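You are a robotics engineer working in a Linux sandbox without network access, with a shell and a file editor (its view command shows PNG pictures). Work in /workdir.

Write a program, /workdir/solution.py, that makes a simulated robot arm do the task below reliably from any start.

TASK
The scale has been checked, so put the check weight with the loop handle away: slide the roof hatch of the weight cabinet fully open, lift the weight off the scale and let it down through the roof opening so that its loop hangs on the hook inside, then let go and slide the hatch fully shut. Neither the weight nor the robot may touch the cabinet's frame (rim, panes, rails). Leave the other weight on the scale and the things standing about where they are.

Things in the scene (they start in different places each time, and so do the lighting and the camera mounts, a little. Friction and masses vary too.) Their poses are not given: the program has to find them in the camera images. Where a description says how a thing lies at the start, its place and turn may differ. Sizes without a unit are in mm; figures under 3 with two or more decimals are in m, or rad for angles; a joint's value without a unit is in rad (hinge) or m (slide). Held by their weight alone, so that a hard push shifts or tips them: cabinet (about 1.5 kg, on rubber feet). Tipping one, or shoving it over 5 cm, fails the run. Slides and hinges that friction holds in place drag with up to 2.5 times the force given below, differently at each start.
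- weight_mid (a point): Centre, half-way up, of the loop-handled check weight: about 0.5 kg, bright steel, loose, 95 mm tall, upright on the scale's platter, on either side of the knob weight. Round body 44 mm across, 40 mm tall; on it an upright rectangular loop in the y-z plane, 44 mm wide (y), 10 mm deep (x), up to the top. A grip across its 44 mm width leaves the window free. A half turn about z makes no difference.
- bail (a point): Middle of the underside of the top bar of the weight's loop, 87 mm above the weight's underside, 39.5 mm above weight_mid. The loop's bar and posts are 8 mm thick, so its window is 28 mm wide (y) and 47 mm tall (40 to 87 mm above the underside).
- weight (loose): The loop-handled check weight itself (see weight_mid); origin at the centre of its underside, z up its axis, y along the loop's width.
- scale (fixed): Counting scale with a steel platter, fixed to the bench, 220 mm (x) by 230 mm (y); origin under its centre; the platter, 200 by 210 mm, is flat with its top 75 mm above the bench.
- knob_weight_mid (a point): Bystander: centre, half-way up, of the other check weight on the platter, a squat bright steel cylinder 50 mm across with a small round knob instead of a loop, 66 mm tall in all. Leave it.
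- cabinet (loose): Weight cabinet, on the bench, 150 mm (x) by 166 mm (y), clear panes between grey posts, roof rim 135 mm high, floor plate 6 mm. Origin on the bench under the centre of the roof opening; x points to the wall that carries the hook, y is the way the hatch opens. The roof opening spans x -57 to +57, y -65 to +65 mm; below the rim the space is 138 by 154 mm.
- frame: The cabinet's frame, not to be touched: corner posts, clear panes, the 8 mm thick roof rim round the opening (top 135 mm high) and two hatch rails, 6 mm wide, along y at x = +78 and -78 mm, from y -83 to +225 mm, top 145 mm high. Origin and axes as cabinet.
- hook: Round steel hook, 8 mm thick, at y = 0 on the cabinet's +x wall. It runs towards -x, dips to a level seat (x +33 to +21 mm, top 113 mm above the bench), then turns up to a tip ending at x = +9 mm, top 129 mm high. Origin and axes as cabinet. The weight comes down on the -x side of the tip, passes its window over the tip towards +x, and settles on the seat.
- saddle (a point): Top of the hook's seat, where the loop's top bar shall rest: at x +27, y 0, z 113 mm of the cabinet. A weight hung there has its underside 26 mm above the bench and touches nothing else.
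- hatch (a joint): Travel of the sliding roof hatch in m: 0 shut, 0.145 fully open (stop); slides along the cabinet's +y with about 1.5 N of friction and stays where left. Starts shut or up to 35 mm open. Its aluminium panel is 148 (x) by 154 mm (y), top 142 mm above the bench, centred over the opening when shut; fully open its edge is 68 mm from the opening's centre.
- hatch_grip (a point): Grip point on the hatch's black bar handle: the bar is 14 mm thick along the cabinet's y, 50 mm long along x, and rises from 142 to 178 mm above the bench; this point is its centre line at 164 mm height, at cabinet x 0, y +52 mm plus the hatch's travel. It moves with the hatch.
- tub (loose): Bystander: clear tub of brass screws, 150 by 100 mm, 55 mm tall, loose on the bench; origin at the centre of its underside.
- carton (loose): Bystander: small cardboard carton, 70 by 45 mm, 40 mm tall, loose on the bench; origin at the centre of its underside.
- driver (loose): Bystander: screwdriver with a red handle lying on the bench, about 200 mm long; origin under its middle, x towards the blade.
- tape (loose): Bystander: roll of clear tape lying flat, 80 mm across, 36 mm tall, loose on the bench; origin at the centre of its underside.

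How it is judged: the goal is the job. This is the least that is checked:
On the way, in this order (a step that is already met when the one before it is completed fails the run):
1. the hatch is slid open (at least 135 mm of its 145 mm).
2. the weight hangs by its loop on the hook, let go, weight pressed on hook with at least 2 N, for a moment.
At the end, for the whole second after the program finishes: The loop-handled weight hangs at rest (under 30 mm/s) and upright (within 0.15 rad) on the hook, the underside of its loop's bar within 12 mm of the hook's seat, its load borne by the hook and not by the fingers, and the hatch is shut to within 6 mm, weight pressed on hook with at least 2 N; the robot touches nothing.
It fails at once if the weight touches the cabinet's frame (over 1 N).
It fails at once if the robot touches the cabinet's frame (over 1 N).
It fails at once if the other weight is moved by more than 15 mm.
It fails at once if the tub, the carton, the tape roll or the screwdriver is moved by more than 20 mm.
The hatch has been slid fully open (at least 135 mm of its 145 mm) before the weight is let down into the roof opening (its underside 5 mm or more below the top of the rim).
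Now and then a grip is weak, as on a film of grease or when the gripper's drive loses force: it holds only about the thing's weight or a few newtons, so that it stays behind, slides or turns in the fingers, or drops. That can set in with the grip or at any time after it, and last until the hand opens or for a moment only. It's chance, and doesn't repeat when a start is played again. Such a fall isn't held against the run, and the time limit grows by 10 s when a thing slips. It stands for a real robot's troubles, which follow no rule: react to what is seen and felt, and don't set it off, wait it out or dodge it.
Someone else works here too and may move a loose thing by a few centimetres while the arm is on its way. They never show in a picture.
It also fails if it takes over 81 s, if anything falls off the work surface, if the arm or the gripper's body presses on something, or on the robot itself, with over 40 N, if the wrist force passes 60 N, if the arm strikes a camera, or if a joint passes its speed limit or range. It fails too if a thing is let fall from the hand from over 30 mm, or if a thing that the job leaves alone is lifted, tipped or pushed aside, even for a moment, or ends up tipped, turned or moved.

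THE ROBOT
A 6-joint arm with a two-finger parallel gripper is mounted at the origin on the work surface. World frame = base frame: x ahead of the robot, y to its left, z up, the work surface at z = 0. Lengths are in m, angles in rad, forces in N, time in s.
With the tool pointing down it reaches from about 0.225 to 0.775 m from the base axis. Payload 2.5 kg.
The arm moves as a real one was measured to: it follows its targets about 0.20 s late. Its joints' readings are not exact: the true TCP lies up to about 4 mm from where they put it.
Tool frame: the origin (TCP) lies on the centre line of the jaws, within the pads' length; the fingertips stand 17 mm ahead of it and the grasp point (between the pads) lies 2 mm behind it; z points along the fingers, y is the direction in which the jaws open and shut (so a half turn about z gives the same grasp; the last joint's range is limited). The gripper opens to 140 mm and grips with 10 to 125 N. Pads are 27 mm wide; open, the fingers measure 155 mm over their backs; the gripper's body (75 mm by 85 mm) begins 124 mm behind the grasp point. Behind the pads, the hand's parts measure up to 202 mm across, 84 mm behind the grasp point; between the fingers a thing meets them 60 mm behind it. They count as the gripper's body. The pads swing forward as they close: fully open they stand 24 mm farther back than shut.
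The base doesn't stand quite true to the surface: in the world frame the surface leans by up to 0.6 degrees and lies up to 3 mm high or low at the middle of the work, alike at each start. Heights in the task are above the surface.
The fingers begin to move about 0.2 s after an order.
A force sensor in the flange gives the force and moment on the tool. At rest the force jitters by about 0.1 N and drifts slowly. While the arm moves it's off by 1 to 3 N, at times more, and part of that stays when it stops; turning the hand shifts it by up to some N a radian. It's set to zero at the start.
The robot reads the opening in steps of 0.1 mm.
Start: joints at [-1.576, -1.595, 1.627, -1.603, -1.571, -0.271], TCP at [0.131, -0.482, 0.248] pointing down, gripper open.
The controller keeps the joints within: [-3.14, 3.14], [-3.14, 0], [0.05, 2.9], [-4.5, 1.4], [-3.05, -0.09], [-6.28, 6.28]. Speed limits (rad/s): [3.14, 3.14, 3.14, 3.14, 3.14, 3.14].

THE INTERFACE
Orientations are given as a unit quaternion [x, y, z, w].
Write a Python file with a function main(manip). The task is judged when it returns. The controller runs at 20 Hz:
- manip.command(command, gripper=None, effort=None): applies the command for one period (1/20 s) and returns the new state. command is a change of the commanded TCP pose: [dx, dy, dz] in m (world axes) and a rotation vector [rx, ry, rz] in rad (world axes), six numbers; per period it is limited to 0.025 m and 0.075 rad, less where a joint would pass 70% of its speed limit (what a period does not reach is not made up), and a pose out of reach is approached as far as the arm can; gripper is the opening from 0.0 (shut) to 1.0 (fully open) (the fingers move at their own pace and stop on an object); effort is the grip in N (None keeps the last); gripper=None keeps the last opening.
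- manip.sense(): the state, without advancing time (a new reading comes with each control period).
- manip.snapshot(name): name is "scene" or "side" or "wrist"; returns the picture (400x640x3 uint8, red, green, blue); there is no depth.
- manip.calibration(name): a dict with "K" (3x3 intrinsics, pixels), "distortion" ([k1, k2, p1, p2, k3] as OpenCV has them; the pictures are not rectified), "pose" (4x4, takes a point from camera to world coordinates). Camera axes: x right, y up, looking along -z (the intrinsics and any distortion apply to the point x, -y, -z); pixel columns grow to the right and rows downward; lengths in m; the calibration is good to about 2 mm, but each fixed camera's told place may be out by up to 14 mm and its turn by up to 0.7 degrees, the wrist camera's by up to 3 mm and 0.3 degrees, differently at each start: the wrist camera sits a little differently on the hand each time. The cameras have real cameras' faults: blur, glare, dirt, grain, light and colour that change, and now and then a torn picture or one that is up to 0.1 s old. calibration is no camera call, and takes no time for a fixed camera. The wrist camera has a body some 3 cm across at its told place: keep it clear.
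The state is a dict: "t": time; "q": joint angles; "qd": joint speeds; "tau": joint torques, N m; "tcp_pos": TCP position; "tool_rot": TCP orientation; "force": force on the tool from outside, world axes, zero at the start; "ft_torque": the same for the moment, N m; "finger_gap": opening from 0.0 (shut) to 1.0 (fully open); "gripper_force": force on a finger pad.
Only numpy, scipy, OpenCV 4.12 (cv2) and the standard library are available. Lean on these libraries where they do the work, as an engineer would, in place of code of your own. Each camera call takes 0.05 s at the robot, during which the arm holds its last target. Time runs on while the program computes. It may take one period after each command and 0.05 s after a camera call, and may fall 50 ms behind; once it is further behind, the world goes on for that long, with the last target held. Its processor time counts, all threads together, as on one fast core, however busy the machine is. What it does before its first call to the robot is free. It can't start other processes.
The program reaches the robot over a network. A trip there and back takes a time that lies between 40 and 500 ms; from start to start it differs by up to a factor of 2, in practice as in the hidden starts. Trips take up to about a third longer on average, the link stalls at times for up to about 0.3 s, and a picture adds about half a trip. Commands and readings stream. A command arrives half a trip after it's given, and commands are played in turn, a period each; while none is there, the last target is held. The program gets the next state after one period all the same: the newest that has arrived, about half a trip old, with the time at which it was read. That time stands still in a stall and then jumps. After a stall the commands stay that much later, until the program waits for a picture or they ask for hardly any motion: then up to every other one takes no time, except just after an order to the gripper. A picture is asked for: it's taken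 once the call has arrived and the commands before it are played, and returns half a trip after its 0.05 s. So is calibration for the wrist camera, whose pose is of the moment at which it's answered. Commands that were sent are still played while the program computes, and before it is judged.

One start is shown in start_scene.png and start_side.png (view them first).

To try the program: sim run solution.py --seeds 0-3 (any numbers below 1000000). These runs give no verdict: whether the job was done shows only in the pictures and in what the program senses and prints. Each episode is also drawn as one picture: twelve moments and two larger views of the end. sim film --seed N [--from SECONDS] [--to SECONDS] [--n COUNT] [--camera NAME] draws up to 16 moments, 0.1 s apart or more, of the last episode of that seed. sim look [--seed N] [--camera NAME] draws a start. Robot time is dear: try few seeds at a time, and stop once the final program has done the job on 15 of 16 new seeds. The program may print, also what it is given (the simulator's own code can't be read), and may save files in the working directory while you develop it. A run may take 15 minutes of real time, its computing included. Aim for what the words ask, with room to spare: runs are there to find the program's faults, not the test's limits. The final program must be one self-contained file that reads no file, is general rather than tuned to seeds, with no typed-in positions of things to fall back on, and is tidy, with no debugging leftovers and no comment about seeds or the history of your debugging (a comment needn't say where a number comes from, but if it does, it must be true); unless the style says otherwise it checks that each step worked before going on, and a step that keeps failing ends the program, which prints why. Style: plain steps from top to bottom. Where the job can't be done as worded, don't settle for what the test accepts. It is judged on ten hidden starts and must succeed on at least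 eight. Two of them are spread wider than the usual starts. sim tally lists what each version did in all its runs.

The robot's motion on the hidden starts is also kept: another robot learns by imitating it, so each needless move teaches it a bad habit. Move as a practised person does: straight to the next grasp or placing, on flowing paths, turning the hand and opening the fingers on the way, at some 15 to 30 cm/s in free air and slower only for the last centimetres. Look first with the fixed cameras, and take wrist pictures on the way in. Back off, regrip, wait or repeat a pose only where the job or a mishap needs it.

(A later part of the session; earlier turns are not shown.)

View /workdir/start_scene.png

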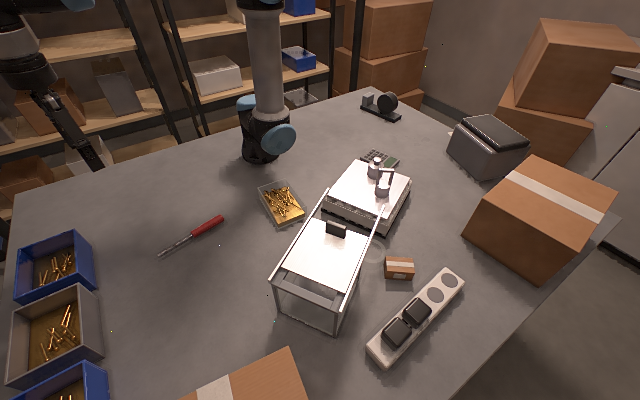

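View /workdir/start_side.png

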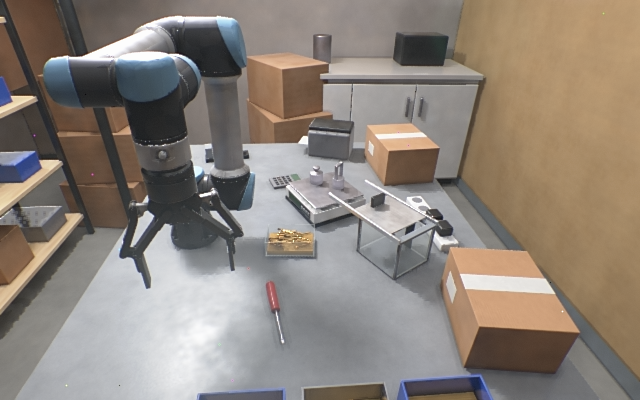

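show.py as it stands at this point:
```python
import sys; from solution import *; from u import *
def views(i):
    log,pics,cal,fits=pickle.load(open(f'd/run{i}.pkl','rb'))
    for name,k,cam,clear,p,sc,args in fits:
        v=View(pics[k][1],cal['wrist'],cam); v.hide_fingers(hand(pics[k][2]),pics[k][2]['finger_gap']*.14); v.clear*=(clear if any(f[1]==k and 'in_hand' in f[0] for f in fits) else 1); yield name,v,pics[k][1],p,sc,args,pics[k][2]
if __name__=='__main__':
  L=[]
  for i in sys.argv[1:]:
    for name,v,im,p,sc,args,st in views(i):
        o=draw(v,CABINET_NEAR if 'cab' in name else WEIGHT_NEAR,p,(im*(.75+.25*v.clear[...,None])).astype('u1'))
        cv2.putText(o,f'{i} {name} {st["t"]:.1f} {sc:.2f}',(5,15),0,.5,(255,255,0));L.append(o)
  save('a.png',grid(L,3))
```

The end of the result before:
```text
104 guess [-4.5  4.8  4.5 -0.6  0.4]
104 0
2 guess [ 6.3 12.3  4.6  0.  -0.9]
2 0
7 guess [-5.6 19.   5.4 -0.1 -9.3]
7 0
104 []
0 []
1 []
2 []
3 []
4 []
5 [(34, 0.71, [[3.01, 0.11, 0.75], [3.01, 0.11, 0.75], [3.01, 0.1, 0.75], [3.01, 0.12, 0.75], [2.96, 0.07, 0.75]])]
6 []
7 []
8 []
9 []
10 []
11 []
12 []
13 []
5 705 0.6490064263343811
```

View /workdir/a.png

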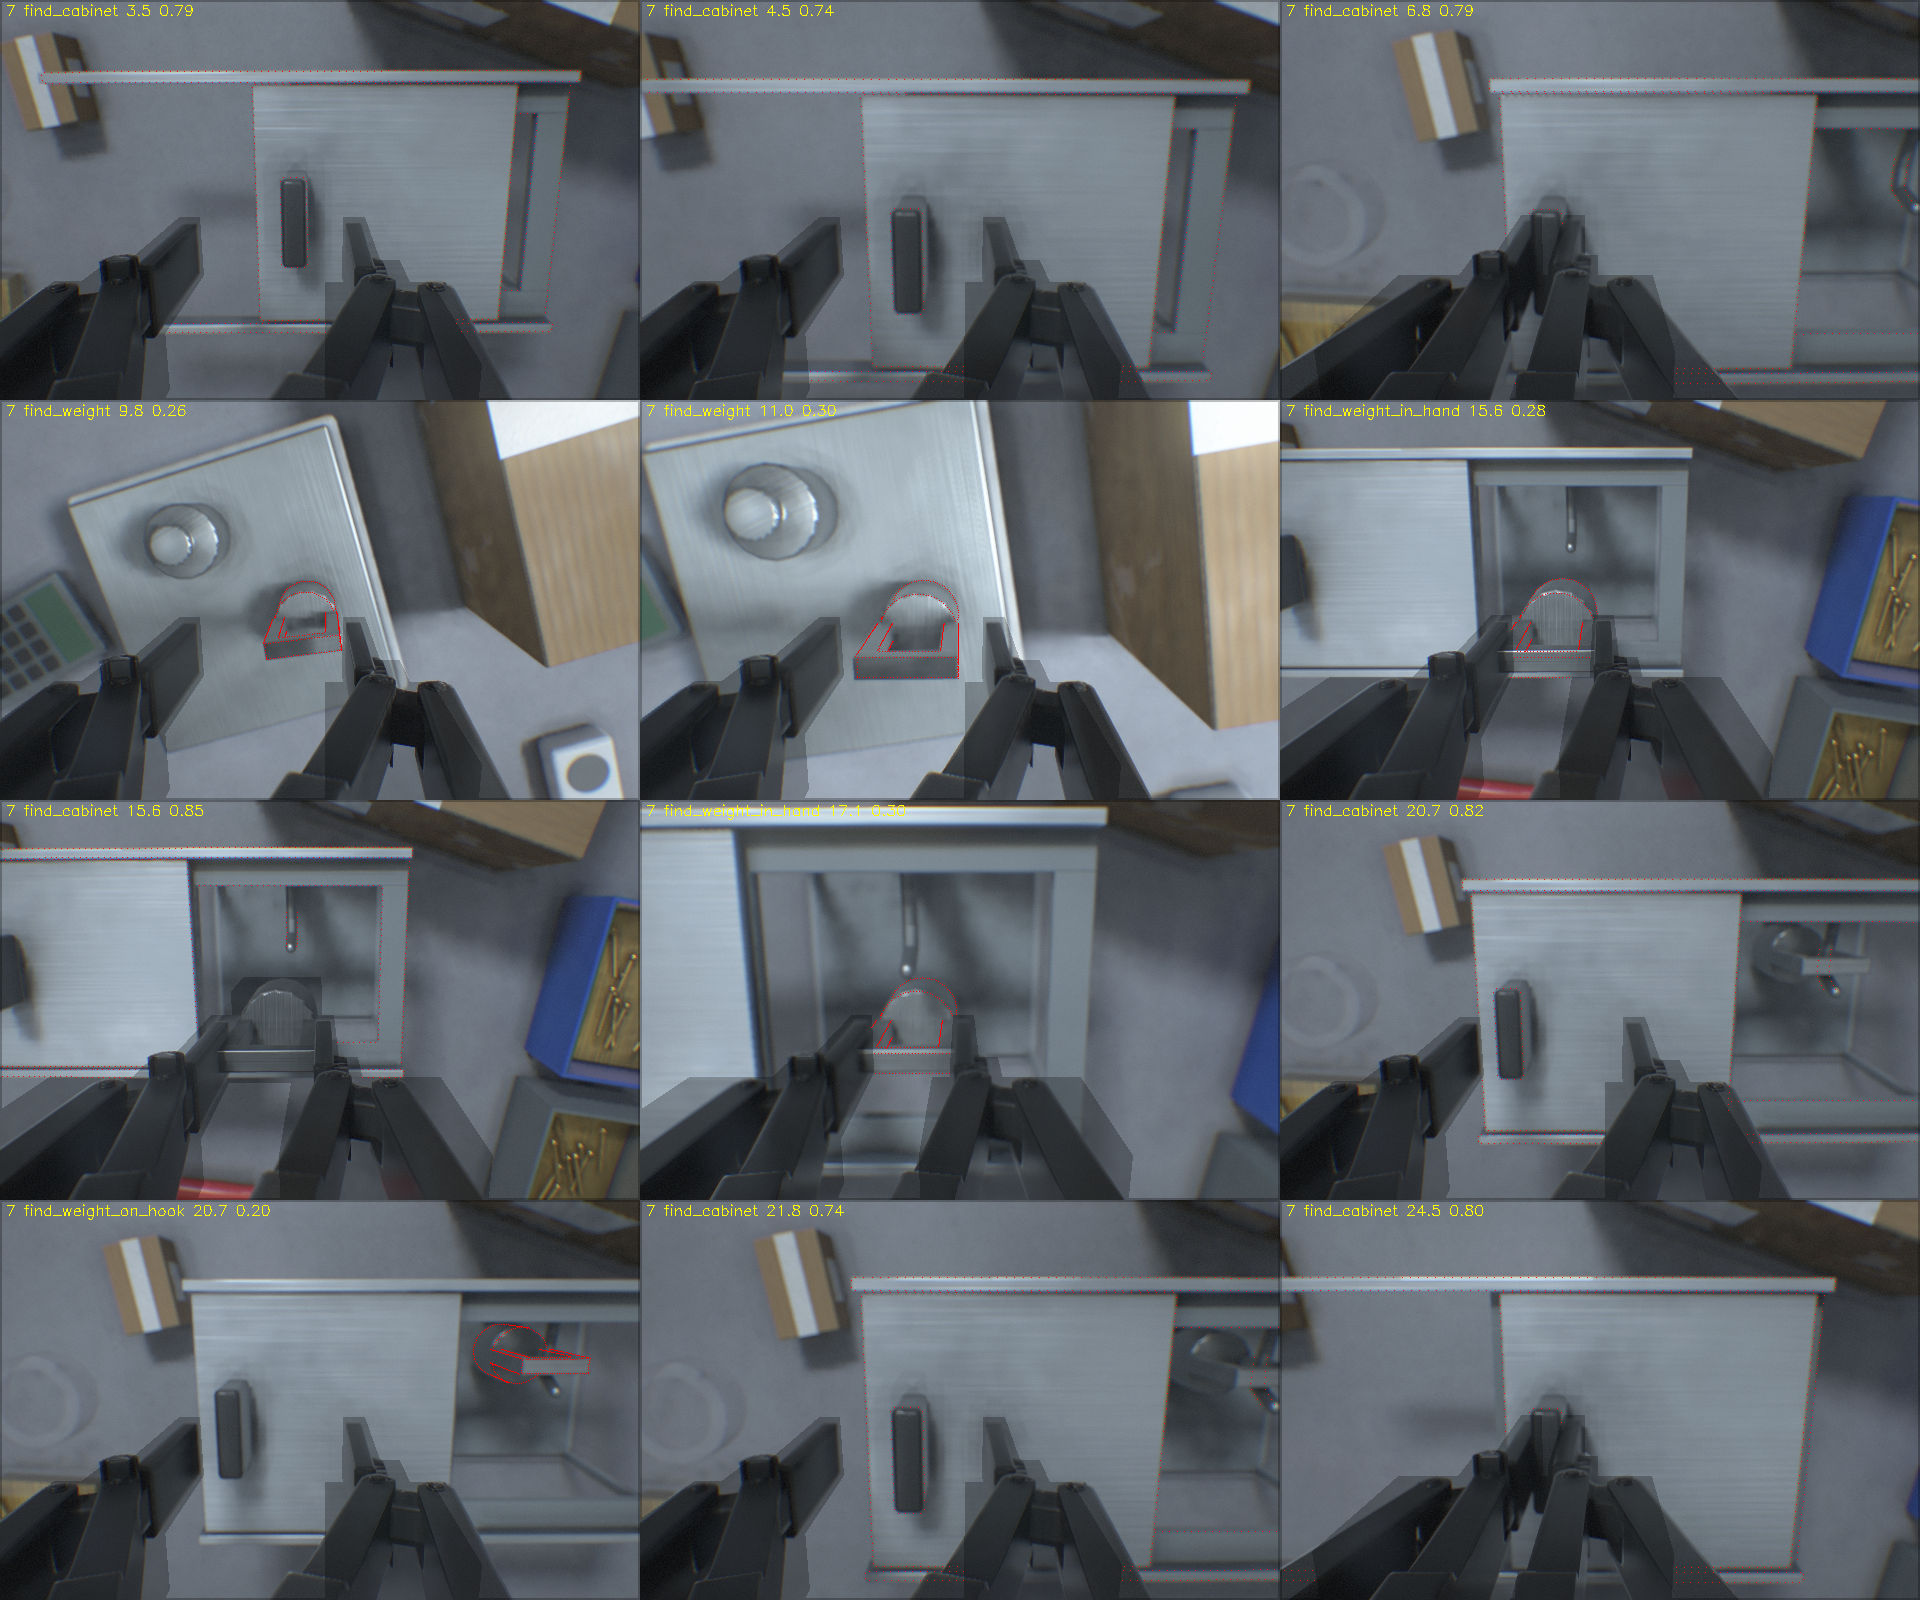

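```bash
cd /workdir; cat > t13.py <<'E'
from show import *
import time
rg=np.random.default_rng(2);n=b=wn=wb=0;T=[]
for i in [104]+list(range(14)):
    F=list(views(i))
    for name,v,im,p,sc,args,st in F[:2]:
        for k in range(5):
            g=p+make_pose(*rg.uniform(-.045,.045,2),rg.uniform(-.003,.005),rg.uniform(-.15,.15)*(k%2),rg.uniform(-.012,.012));g[4]=max(g[4],0)
            t=time.process_time();q,s=find_cabinet(v,g);T.append(time.process_time()-t);n+=1
            if np.abs((q-p)[[0,1,4]]).max()>.0025: b+=1;print(i,((q-p)*1e3).round(1),round(s,2))
    name,v,im,p,sc,args,st=[f for f in F if f[0]=='find_weight'][0]
    for k in range(5):
        q,s=find_weight(v,p+make_pose(*rg.uniform(-.05,.05,2),0,rg.uniform(-1.5,1.5)));wn+=1
        if np.abs((q-p)[:2]).max()>.003 or s<WEIGHT_SEEN: wb+=1;print('w',i,((q-p)*1e3).round(1),round(s,2))
print(b,n,wb,wn,np.median(T),max(T))
E
OMP_NUM_THREADS=1 OPENBLAS_NUM_THREADS=1 python3 t13.py; awk 'length>120{print FNR": "length}' solution.py; python3 -m pyflakes solution.py
```

```text
104 [ 0.8 -4.9  0.1 -0.   5.   0.   0. ] 0.68
6 [-1.7 -7.3 -0.  -0.3  7.5  0.   0. ] 0.66
6 [-1.7 -7.3  0.1 -0.2  7.5  0.   0. ] 0.66
3 150 0 75 0.3074852185000019 0.9236805430000032
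```

```bash
cd /workdir; sim run solution.py --seeds 200-207 | sed 's/(forces smoothed.*limit)//' | grep -v printed:
```

```text
seed 200: ran (27.03 s, 1.3 s of it while the program computed)
  peaks : {'wrist_N': 9.73, 'joint_speed': 0.55}
    The hatch stands at 145.3 mm.
    The hatch stands at 0.2 mm.
    Done: the weight hangs on the hook and the hatch is shut.
seed 201: ran (27.79 s, 1.43 s of it while the program computed)
  peaks : {'wrist_N': 8.22, 'joint_speed': 0.19}
    The hatch stands at 144.1 mm.
    The hatch stands at 0.6 mm.
    Done: the weight hangs on the hook and the hatch is shut.
seed 202: ran (37.44 s, 2.42 s of it while the program computed)
  peaks : {'wrist_N': 9.06, 'joint_speed': 0.21}
    The hatch stands at 145.3 mm.
    The weight slipped out of the fingers.
    The weight slipped out of the fingers.
    The hatch stands at 0.4 mm.
    Done: the weight hangs on the hook and the hatch is shut.
seed 203: ran (28.87 s, 1.48 s of it while the program computed)
  peaks : {'wrist_N': 8.1, 'joint_speed': 0.19}; upsets: ['cabinet was moved 23 mm at 4.4 s']
    The hatch stands at 145.0 mm.
    The hatch stands at 0.4 mm.
    Done: the weight hangs on the hook and the hatch is shut.
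seed 204: ran (31.83 s, 1.67 s of it while the program computed)
  peaks : {'wrist_N': 8.26, 'joint_speed': 0.19}
    The hatch stands at 144.8 mm.
    The weight slipped out of the fingers.
    The weight has slid 6 mm in the fingers.
    The hatch stands at 0.7 mm.
    Done: the weight hangs on the hook and the hatch is shut.
seed 205: ran (28.16 s, 1.25 s of it while the program computed)
  peaks : {'wrist_N': 7.36, 'joint_speed': 0.46}; upsets: ['cabinet was moved 21 mm at 3.0 s']
    The hatch stands at 144.2 mm.
    The hatch stands at 0.6 mm.
    Done: the weight hangs on the hook and the hatch is shut.
seed 206: ran (29.3 s, 1.57 s of it while the program computed)
  peaks : {'wrist_N': 7.45, 'joint_speed': 0.42}; upsets: ['cabinet was moved 22 mm at 4.5 s']
    The hatch stands at 144.7 mm.
    The hatch stands at 0.6 mm.
    Done: the weight hangs on the hook and the hatch is shut.
seed 207: ran (27.79 s, 1.58 s of it while the program computed)
  peaks : {'wrist_N': 9.09, 'joint_speed': 0.53}; upsets: ['cabinet was moved 16 mm at 2.8 s']
    The hatch stands at 145.0 mm.
    The hatch stands at 0.5 mm.
    Done: the weight hangs on the hook and the hatch is shut.
seed 200 drawn, picture: /workdir/pics/film_62_200.png
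seed 201 drawn, picture: /workdir/pics/film_62_201.png
seed 202 drawn, picture: /workdir/pics/film_62_202.png
seed 203 drawn, picture: /workdir/pics/film_62_203.png
seed 204 drawn, picture: /workdir/pics/film_62_204.png
seed 205 drawn, picture: /workdir/pics/film_62_205.png
seed 206 drawn, picture: /workdir/pics/film_62_206.png
seed 207 drawn, picture: /workdir/pics/film_62_207.png
8 run
```

View /workdir/pics/film_62_202.png

```bash
cd /workdir; sim film --seed 204 --from 11 --to 26 --n 16 --camera wrist;  sim film --seed 202 --from 11 --to 31 --n 16 --camera wrist; python3 - <<'E'
import cv2,glob,numpy as np
f=[sorted(glob.glob(f'pics/part_*_{i}.png'))[-1] for i in (204,202)]
cv2.imwrite('a.png',np.vstack([cv2.imread(x) for x in f]))
E
```

View /workdir/a.png

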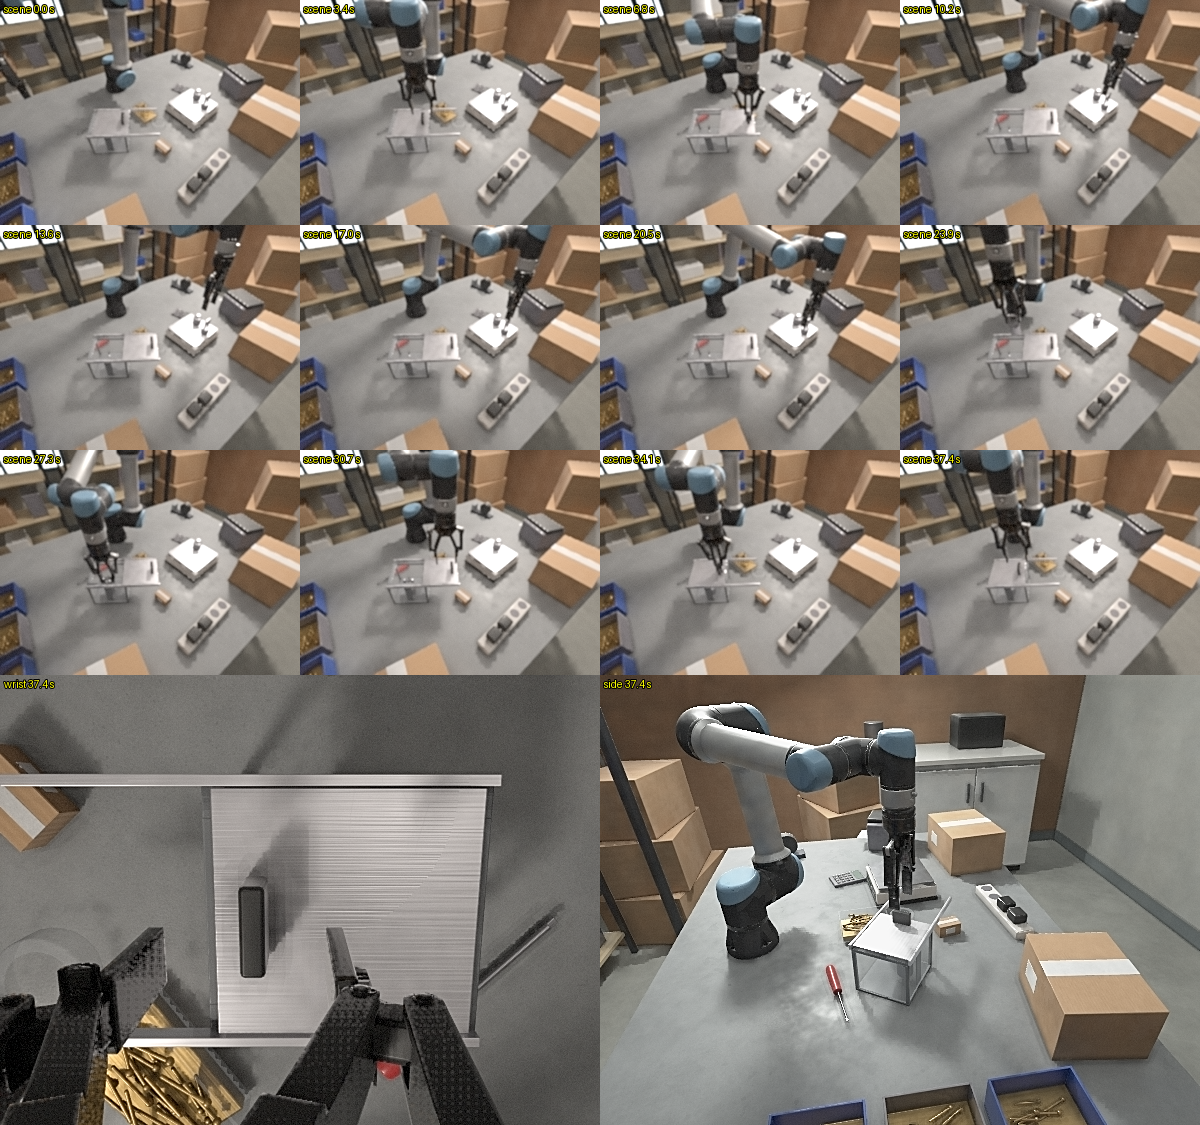

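```text
picture: /workdir/pics/part_3_204.png
picture: /workdir/pics/part_4_202.png
```

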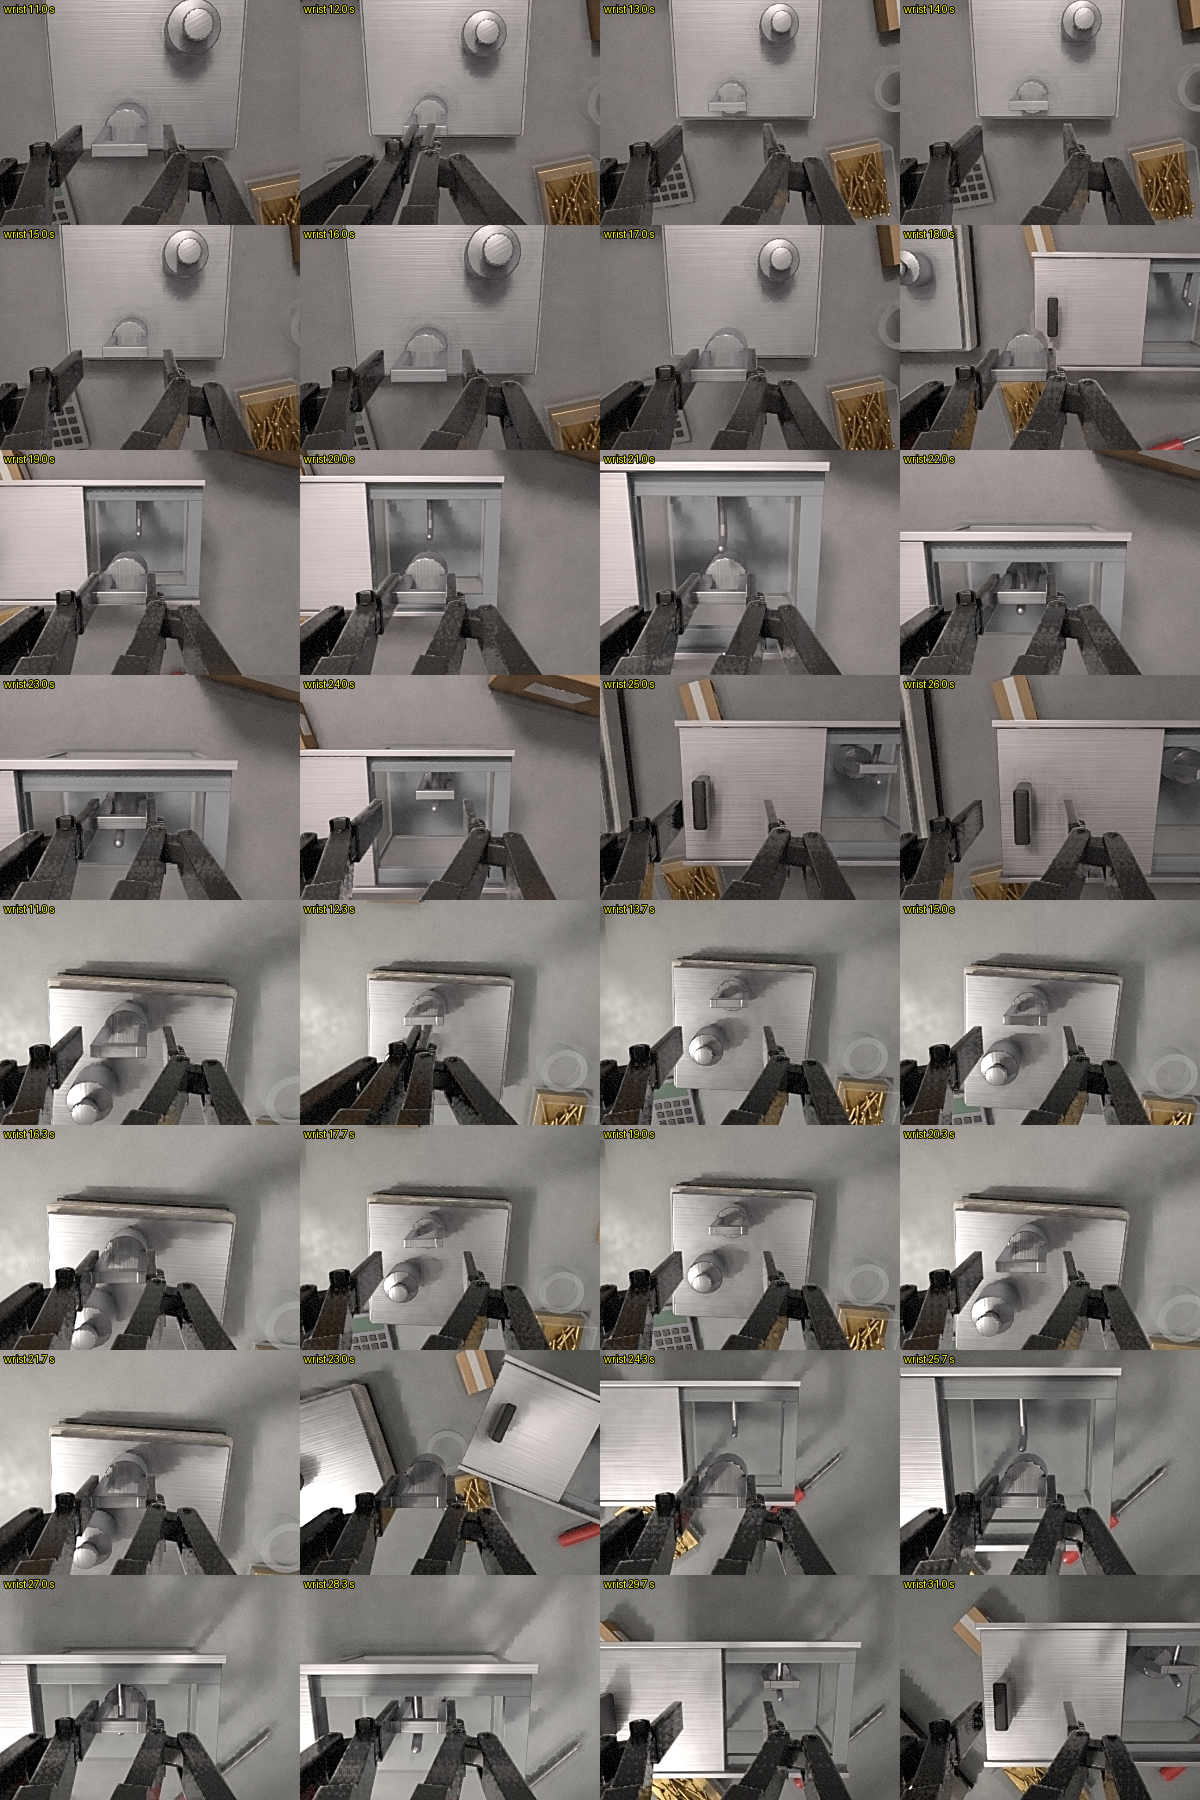

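```bash
cd /workdir; sim run solution.py --seeds 208-215 | sed 's/(forces smoothed.*limit)//' | grep -v -e printed: -e drawn; python3 - <<'E'
import cv2,glob,numpy as np
I=[cv2.imread(glob.glob(f'pics/film_*_{i}.png')[-1]) for i in range(200,216)]
T=[np.hstack([cv2.resize(a[675:,:600],None,fx=.5,fy=.5),cv2.resize(a[800:1070,790:1060],(330,225) and (225,225))]) for a in I]
T=[cv2.resize(t,None,fx=1.2,fy=1.2) for t in T]+[cv2.resize(T[0],None,fx=1.2,fy=1.2)*0]*2
cv2.imwrite('b.png',np.vstack([np.hstack(T[r:r+3]) for r in range(0,18,3)]))
E
sim tally solution.py
```

View /workdir/b.png

```text
seed 208: ran (26.21 s, 1.59 s of it while the program computed)
  peaks : {'wrist_N': 7.05, 'joint_speed': 0.51}
    The hatch stands at 145.1 mm.
    The hatch stands at 0.6 mm.
    Done: the weight hangs on the hook and the hatch is shut.
seed 209: ran (26.12 s, 1.23 s of it while the program computed)
  peaks : {'wrist_N': 6.54, 'joint_speed': 0.23}
    The hatch stands at 143.6 mm.
    The hatch stands at 0.8 mm.
    Done: the weight hangs on the hook and the hatch is shut.
seed 210: ran (26.52 s, 0.99 s of it while the program computed)
  peaks : {'wrist_N': 9.6, 'joint_speed': 0.43}; upsets: ['cabinet was moved 23 mm at 2.7 s']
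    The hatch stands at 144.0 mm.
    The hatch stands at 0.4 mm.
    Done: the weight hangs on the hook and the hatch is shut.
seed 211: ran (27.89 s, 1.92 s of it while the program computed)
  peaks : {'wrist_N': 8.26, 'joint_speed': 0.51}; upsets: ['cabinet was moved 22 mm at 3.5 s']
    The hatch stands at 145.1 mm.
    The hatch stands at 0.9 mm.
    Done: the weight hangs on the hook and the hatch is shut.
seed 212: ran (26.87 s, 1.71 s of it while the program computed)
  peaks : {'wrist_N': 6.76, 'joint_speed': 0.19}
    The hatch stands at 144.9 mm.
    The hatch stands at 0.5 mm.
    Done: the weight hangs on the hook and the hatch is shut.
seed 213: ran (26.84 s, 1.19 s of it while the program computed)
  peaks : {'wrist_N': 7.94, 'joint_speed': 0.3}
    The hatch stands at 144.7 mm.
    The hatch stands at 0.5 mm.
    Done: the weight hangs on the hook and the hatch is shut.
seed 214: ran (27.57 s, 1.17 s of it while the program computed)
  peaks : {'wrist_N': 9.74, 'joint_speed': 0.39}; upsets: ['cabinet was moved 24 mm at 2.5 s']
    The hatch stands at 144.0 mm.
    The hatch stands at 0.5 mm.
    Done: the weight hangs on the hook and the hatch is shut.
seed 215: ran (28.02 s, 1.22 s of it while the program computed)
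  peaks : {'wrist_N': 7.94, 'joint_speed': 0.47}; upsets: ['cabinet was moved 25 mm at 2.8 s']
    The hatch stands at 144.6 mm.
    The weight has slid 6 mm in the fingers.
    The hatch stands at 0.3 mm.
    Done: the weight hangs on the hook and the hatch is shut.
8 run
version 1, p0.py: 1 runs, on seeds 0; peak wrist force 0 N, highest fall 0 mm, largest shift of a thing to be left alone 0 mm
version 2, p0.py: 12 runs, on seeds 0-11; peak wrist force 0 N, highest fall 0 mm, largest shift of a thing to be left alone 0 mm
version 3, p1.py: 6 runs, on seeds 0,2,4-5,7,10; peak wrist force 2 N, highest fall 0 mm, largest shift of a thing to be left alone 0 mm
version 4, dev.py: 1 runs, on seeds 0; peak wrist force 14 N, highest fall 0 mm, largest shift of a thing to be left alone 0 mm
version 5, dev.py: 8 runs, on seeds 1-8; peak wrist force 16 N, highest fall 0 mm, largest shift of a thing to be left alone 0 mm
version 6, dev.py: 6 runs, on seeds 8-13; peak wrist force 26 N, highest fall 0 mm, largest shift of a thing to be left alone 0 mm
version 7, dev.py: 8 runs, on seeds 0-7; peak wrist force 22 N, highest fall 138 mm, largest shift of a thing to be left alone 12 mm
version 8, dev.py: 3 runs, on seeds 1-2,5; peak wrist force 14 N, highest fall 45 mm, largest shift of a thing to be left alone 0 mm
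version 9, solution.py: 8 runs, on seeds 100-107; peak wrist force 11 N, highest fall 0 mm, largest shift of a thing to be left alone 0 mm
version 10, dev.py: 1 runs, on seeds 104; peak wrist force 6 N, highest fall 0 mm, largest shift of a thing to be left alone 0 mm
version 11, solution.py as it stands: 16 runs, on seeds 200-215; peak wrist force 10 N, highest fall 0 mm, largest shift of a thing to be left alone 0 mm
```

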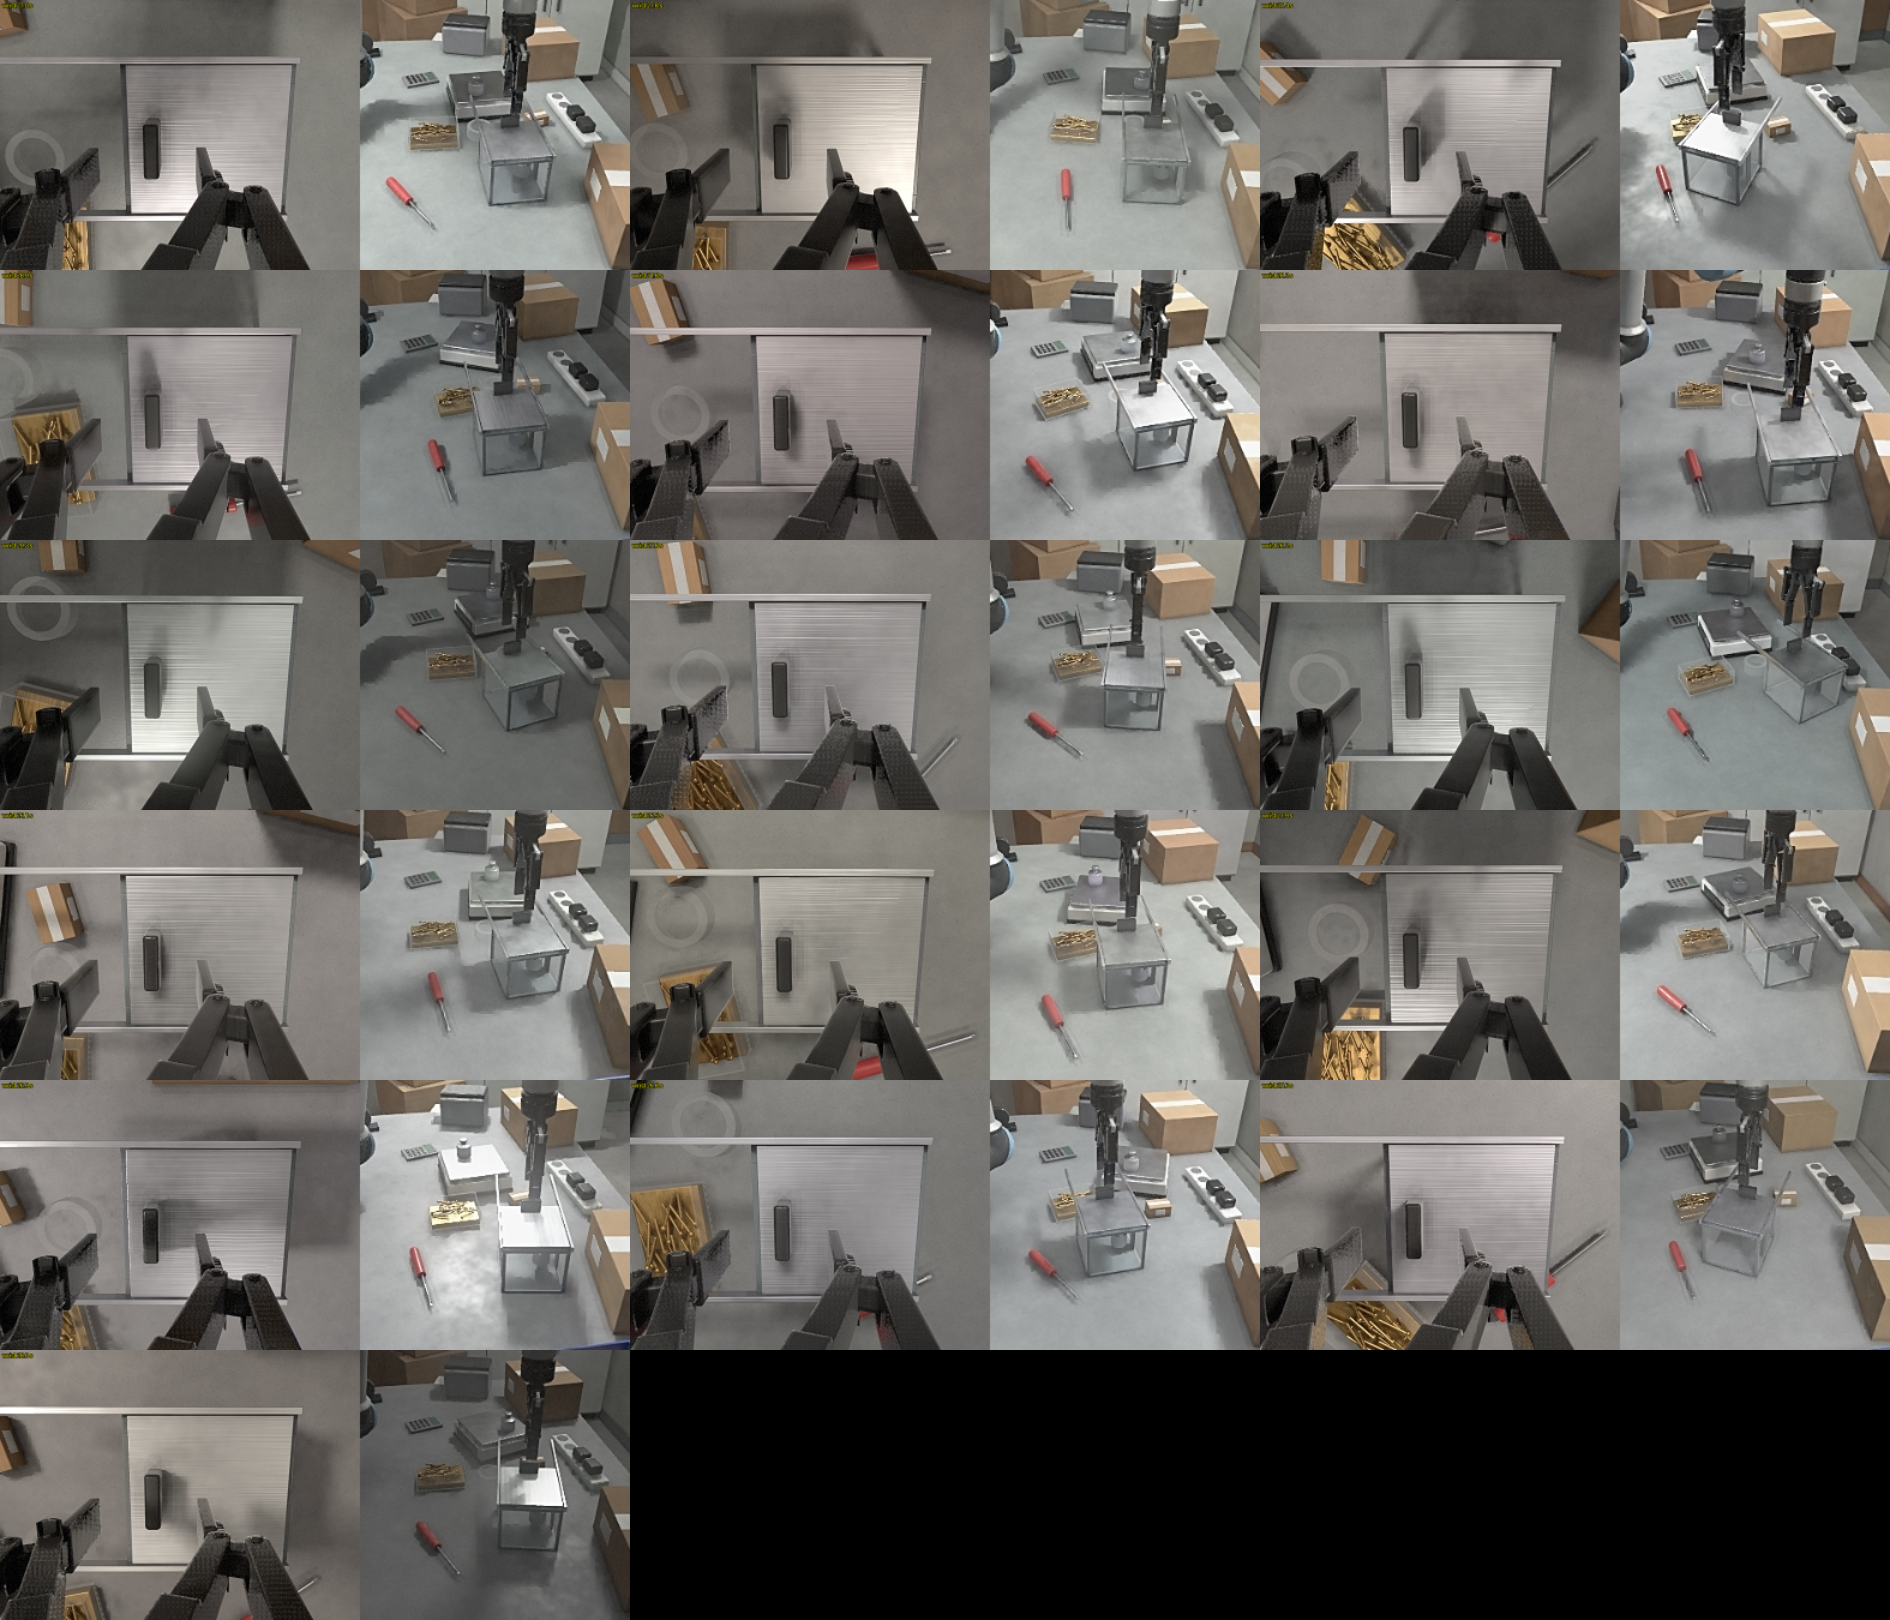

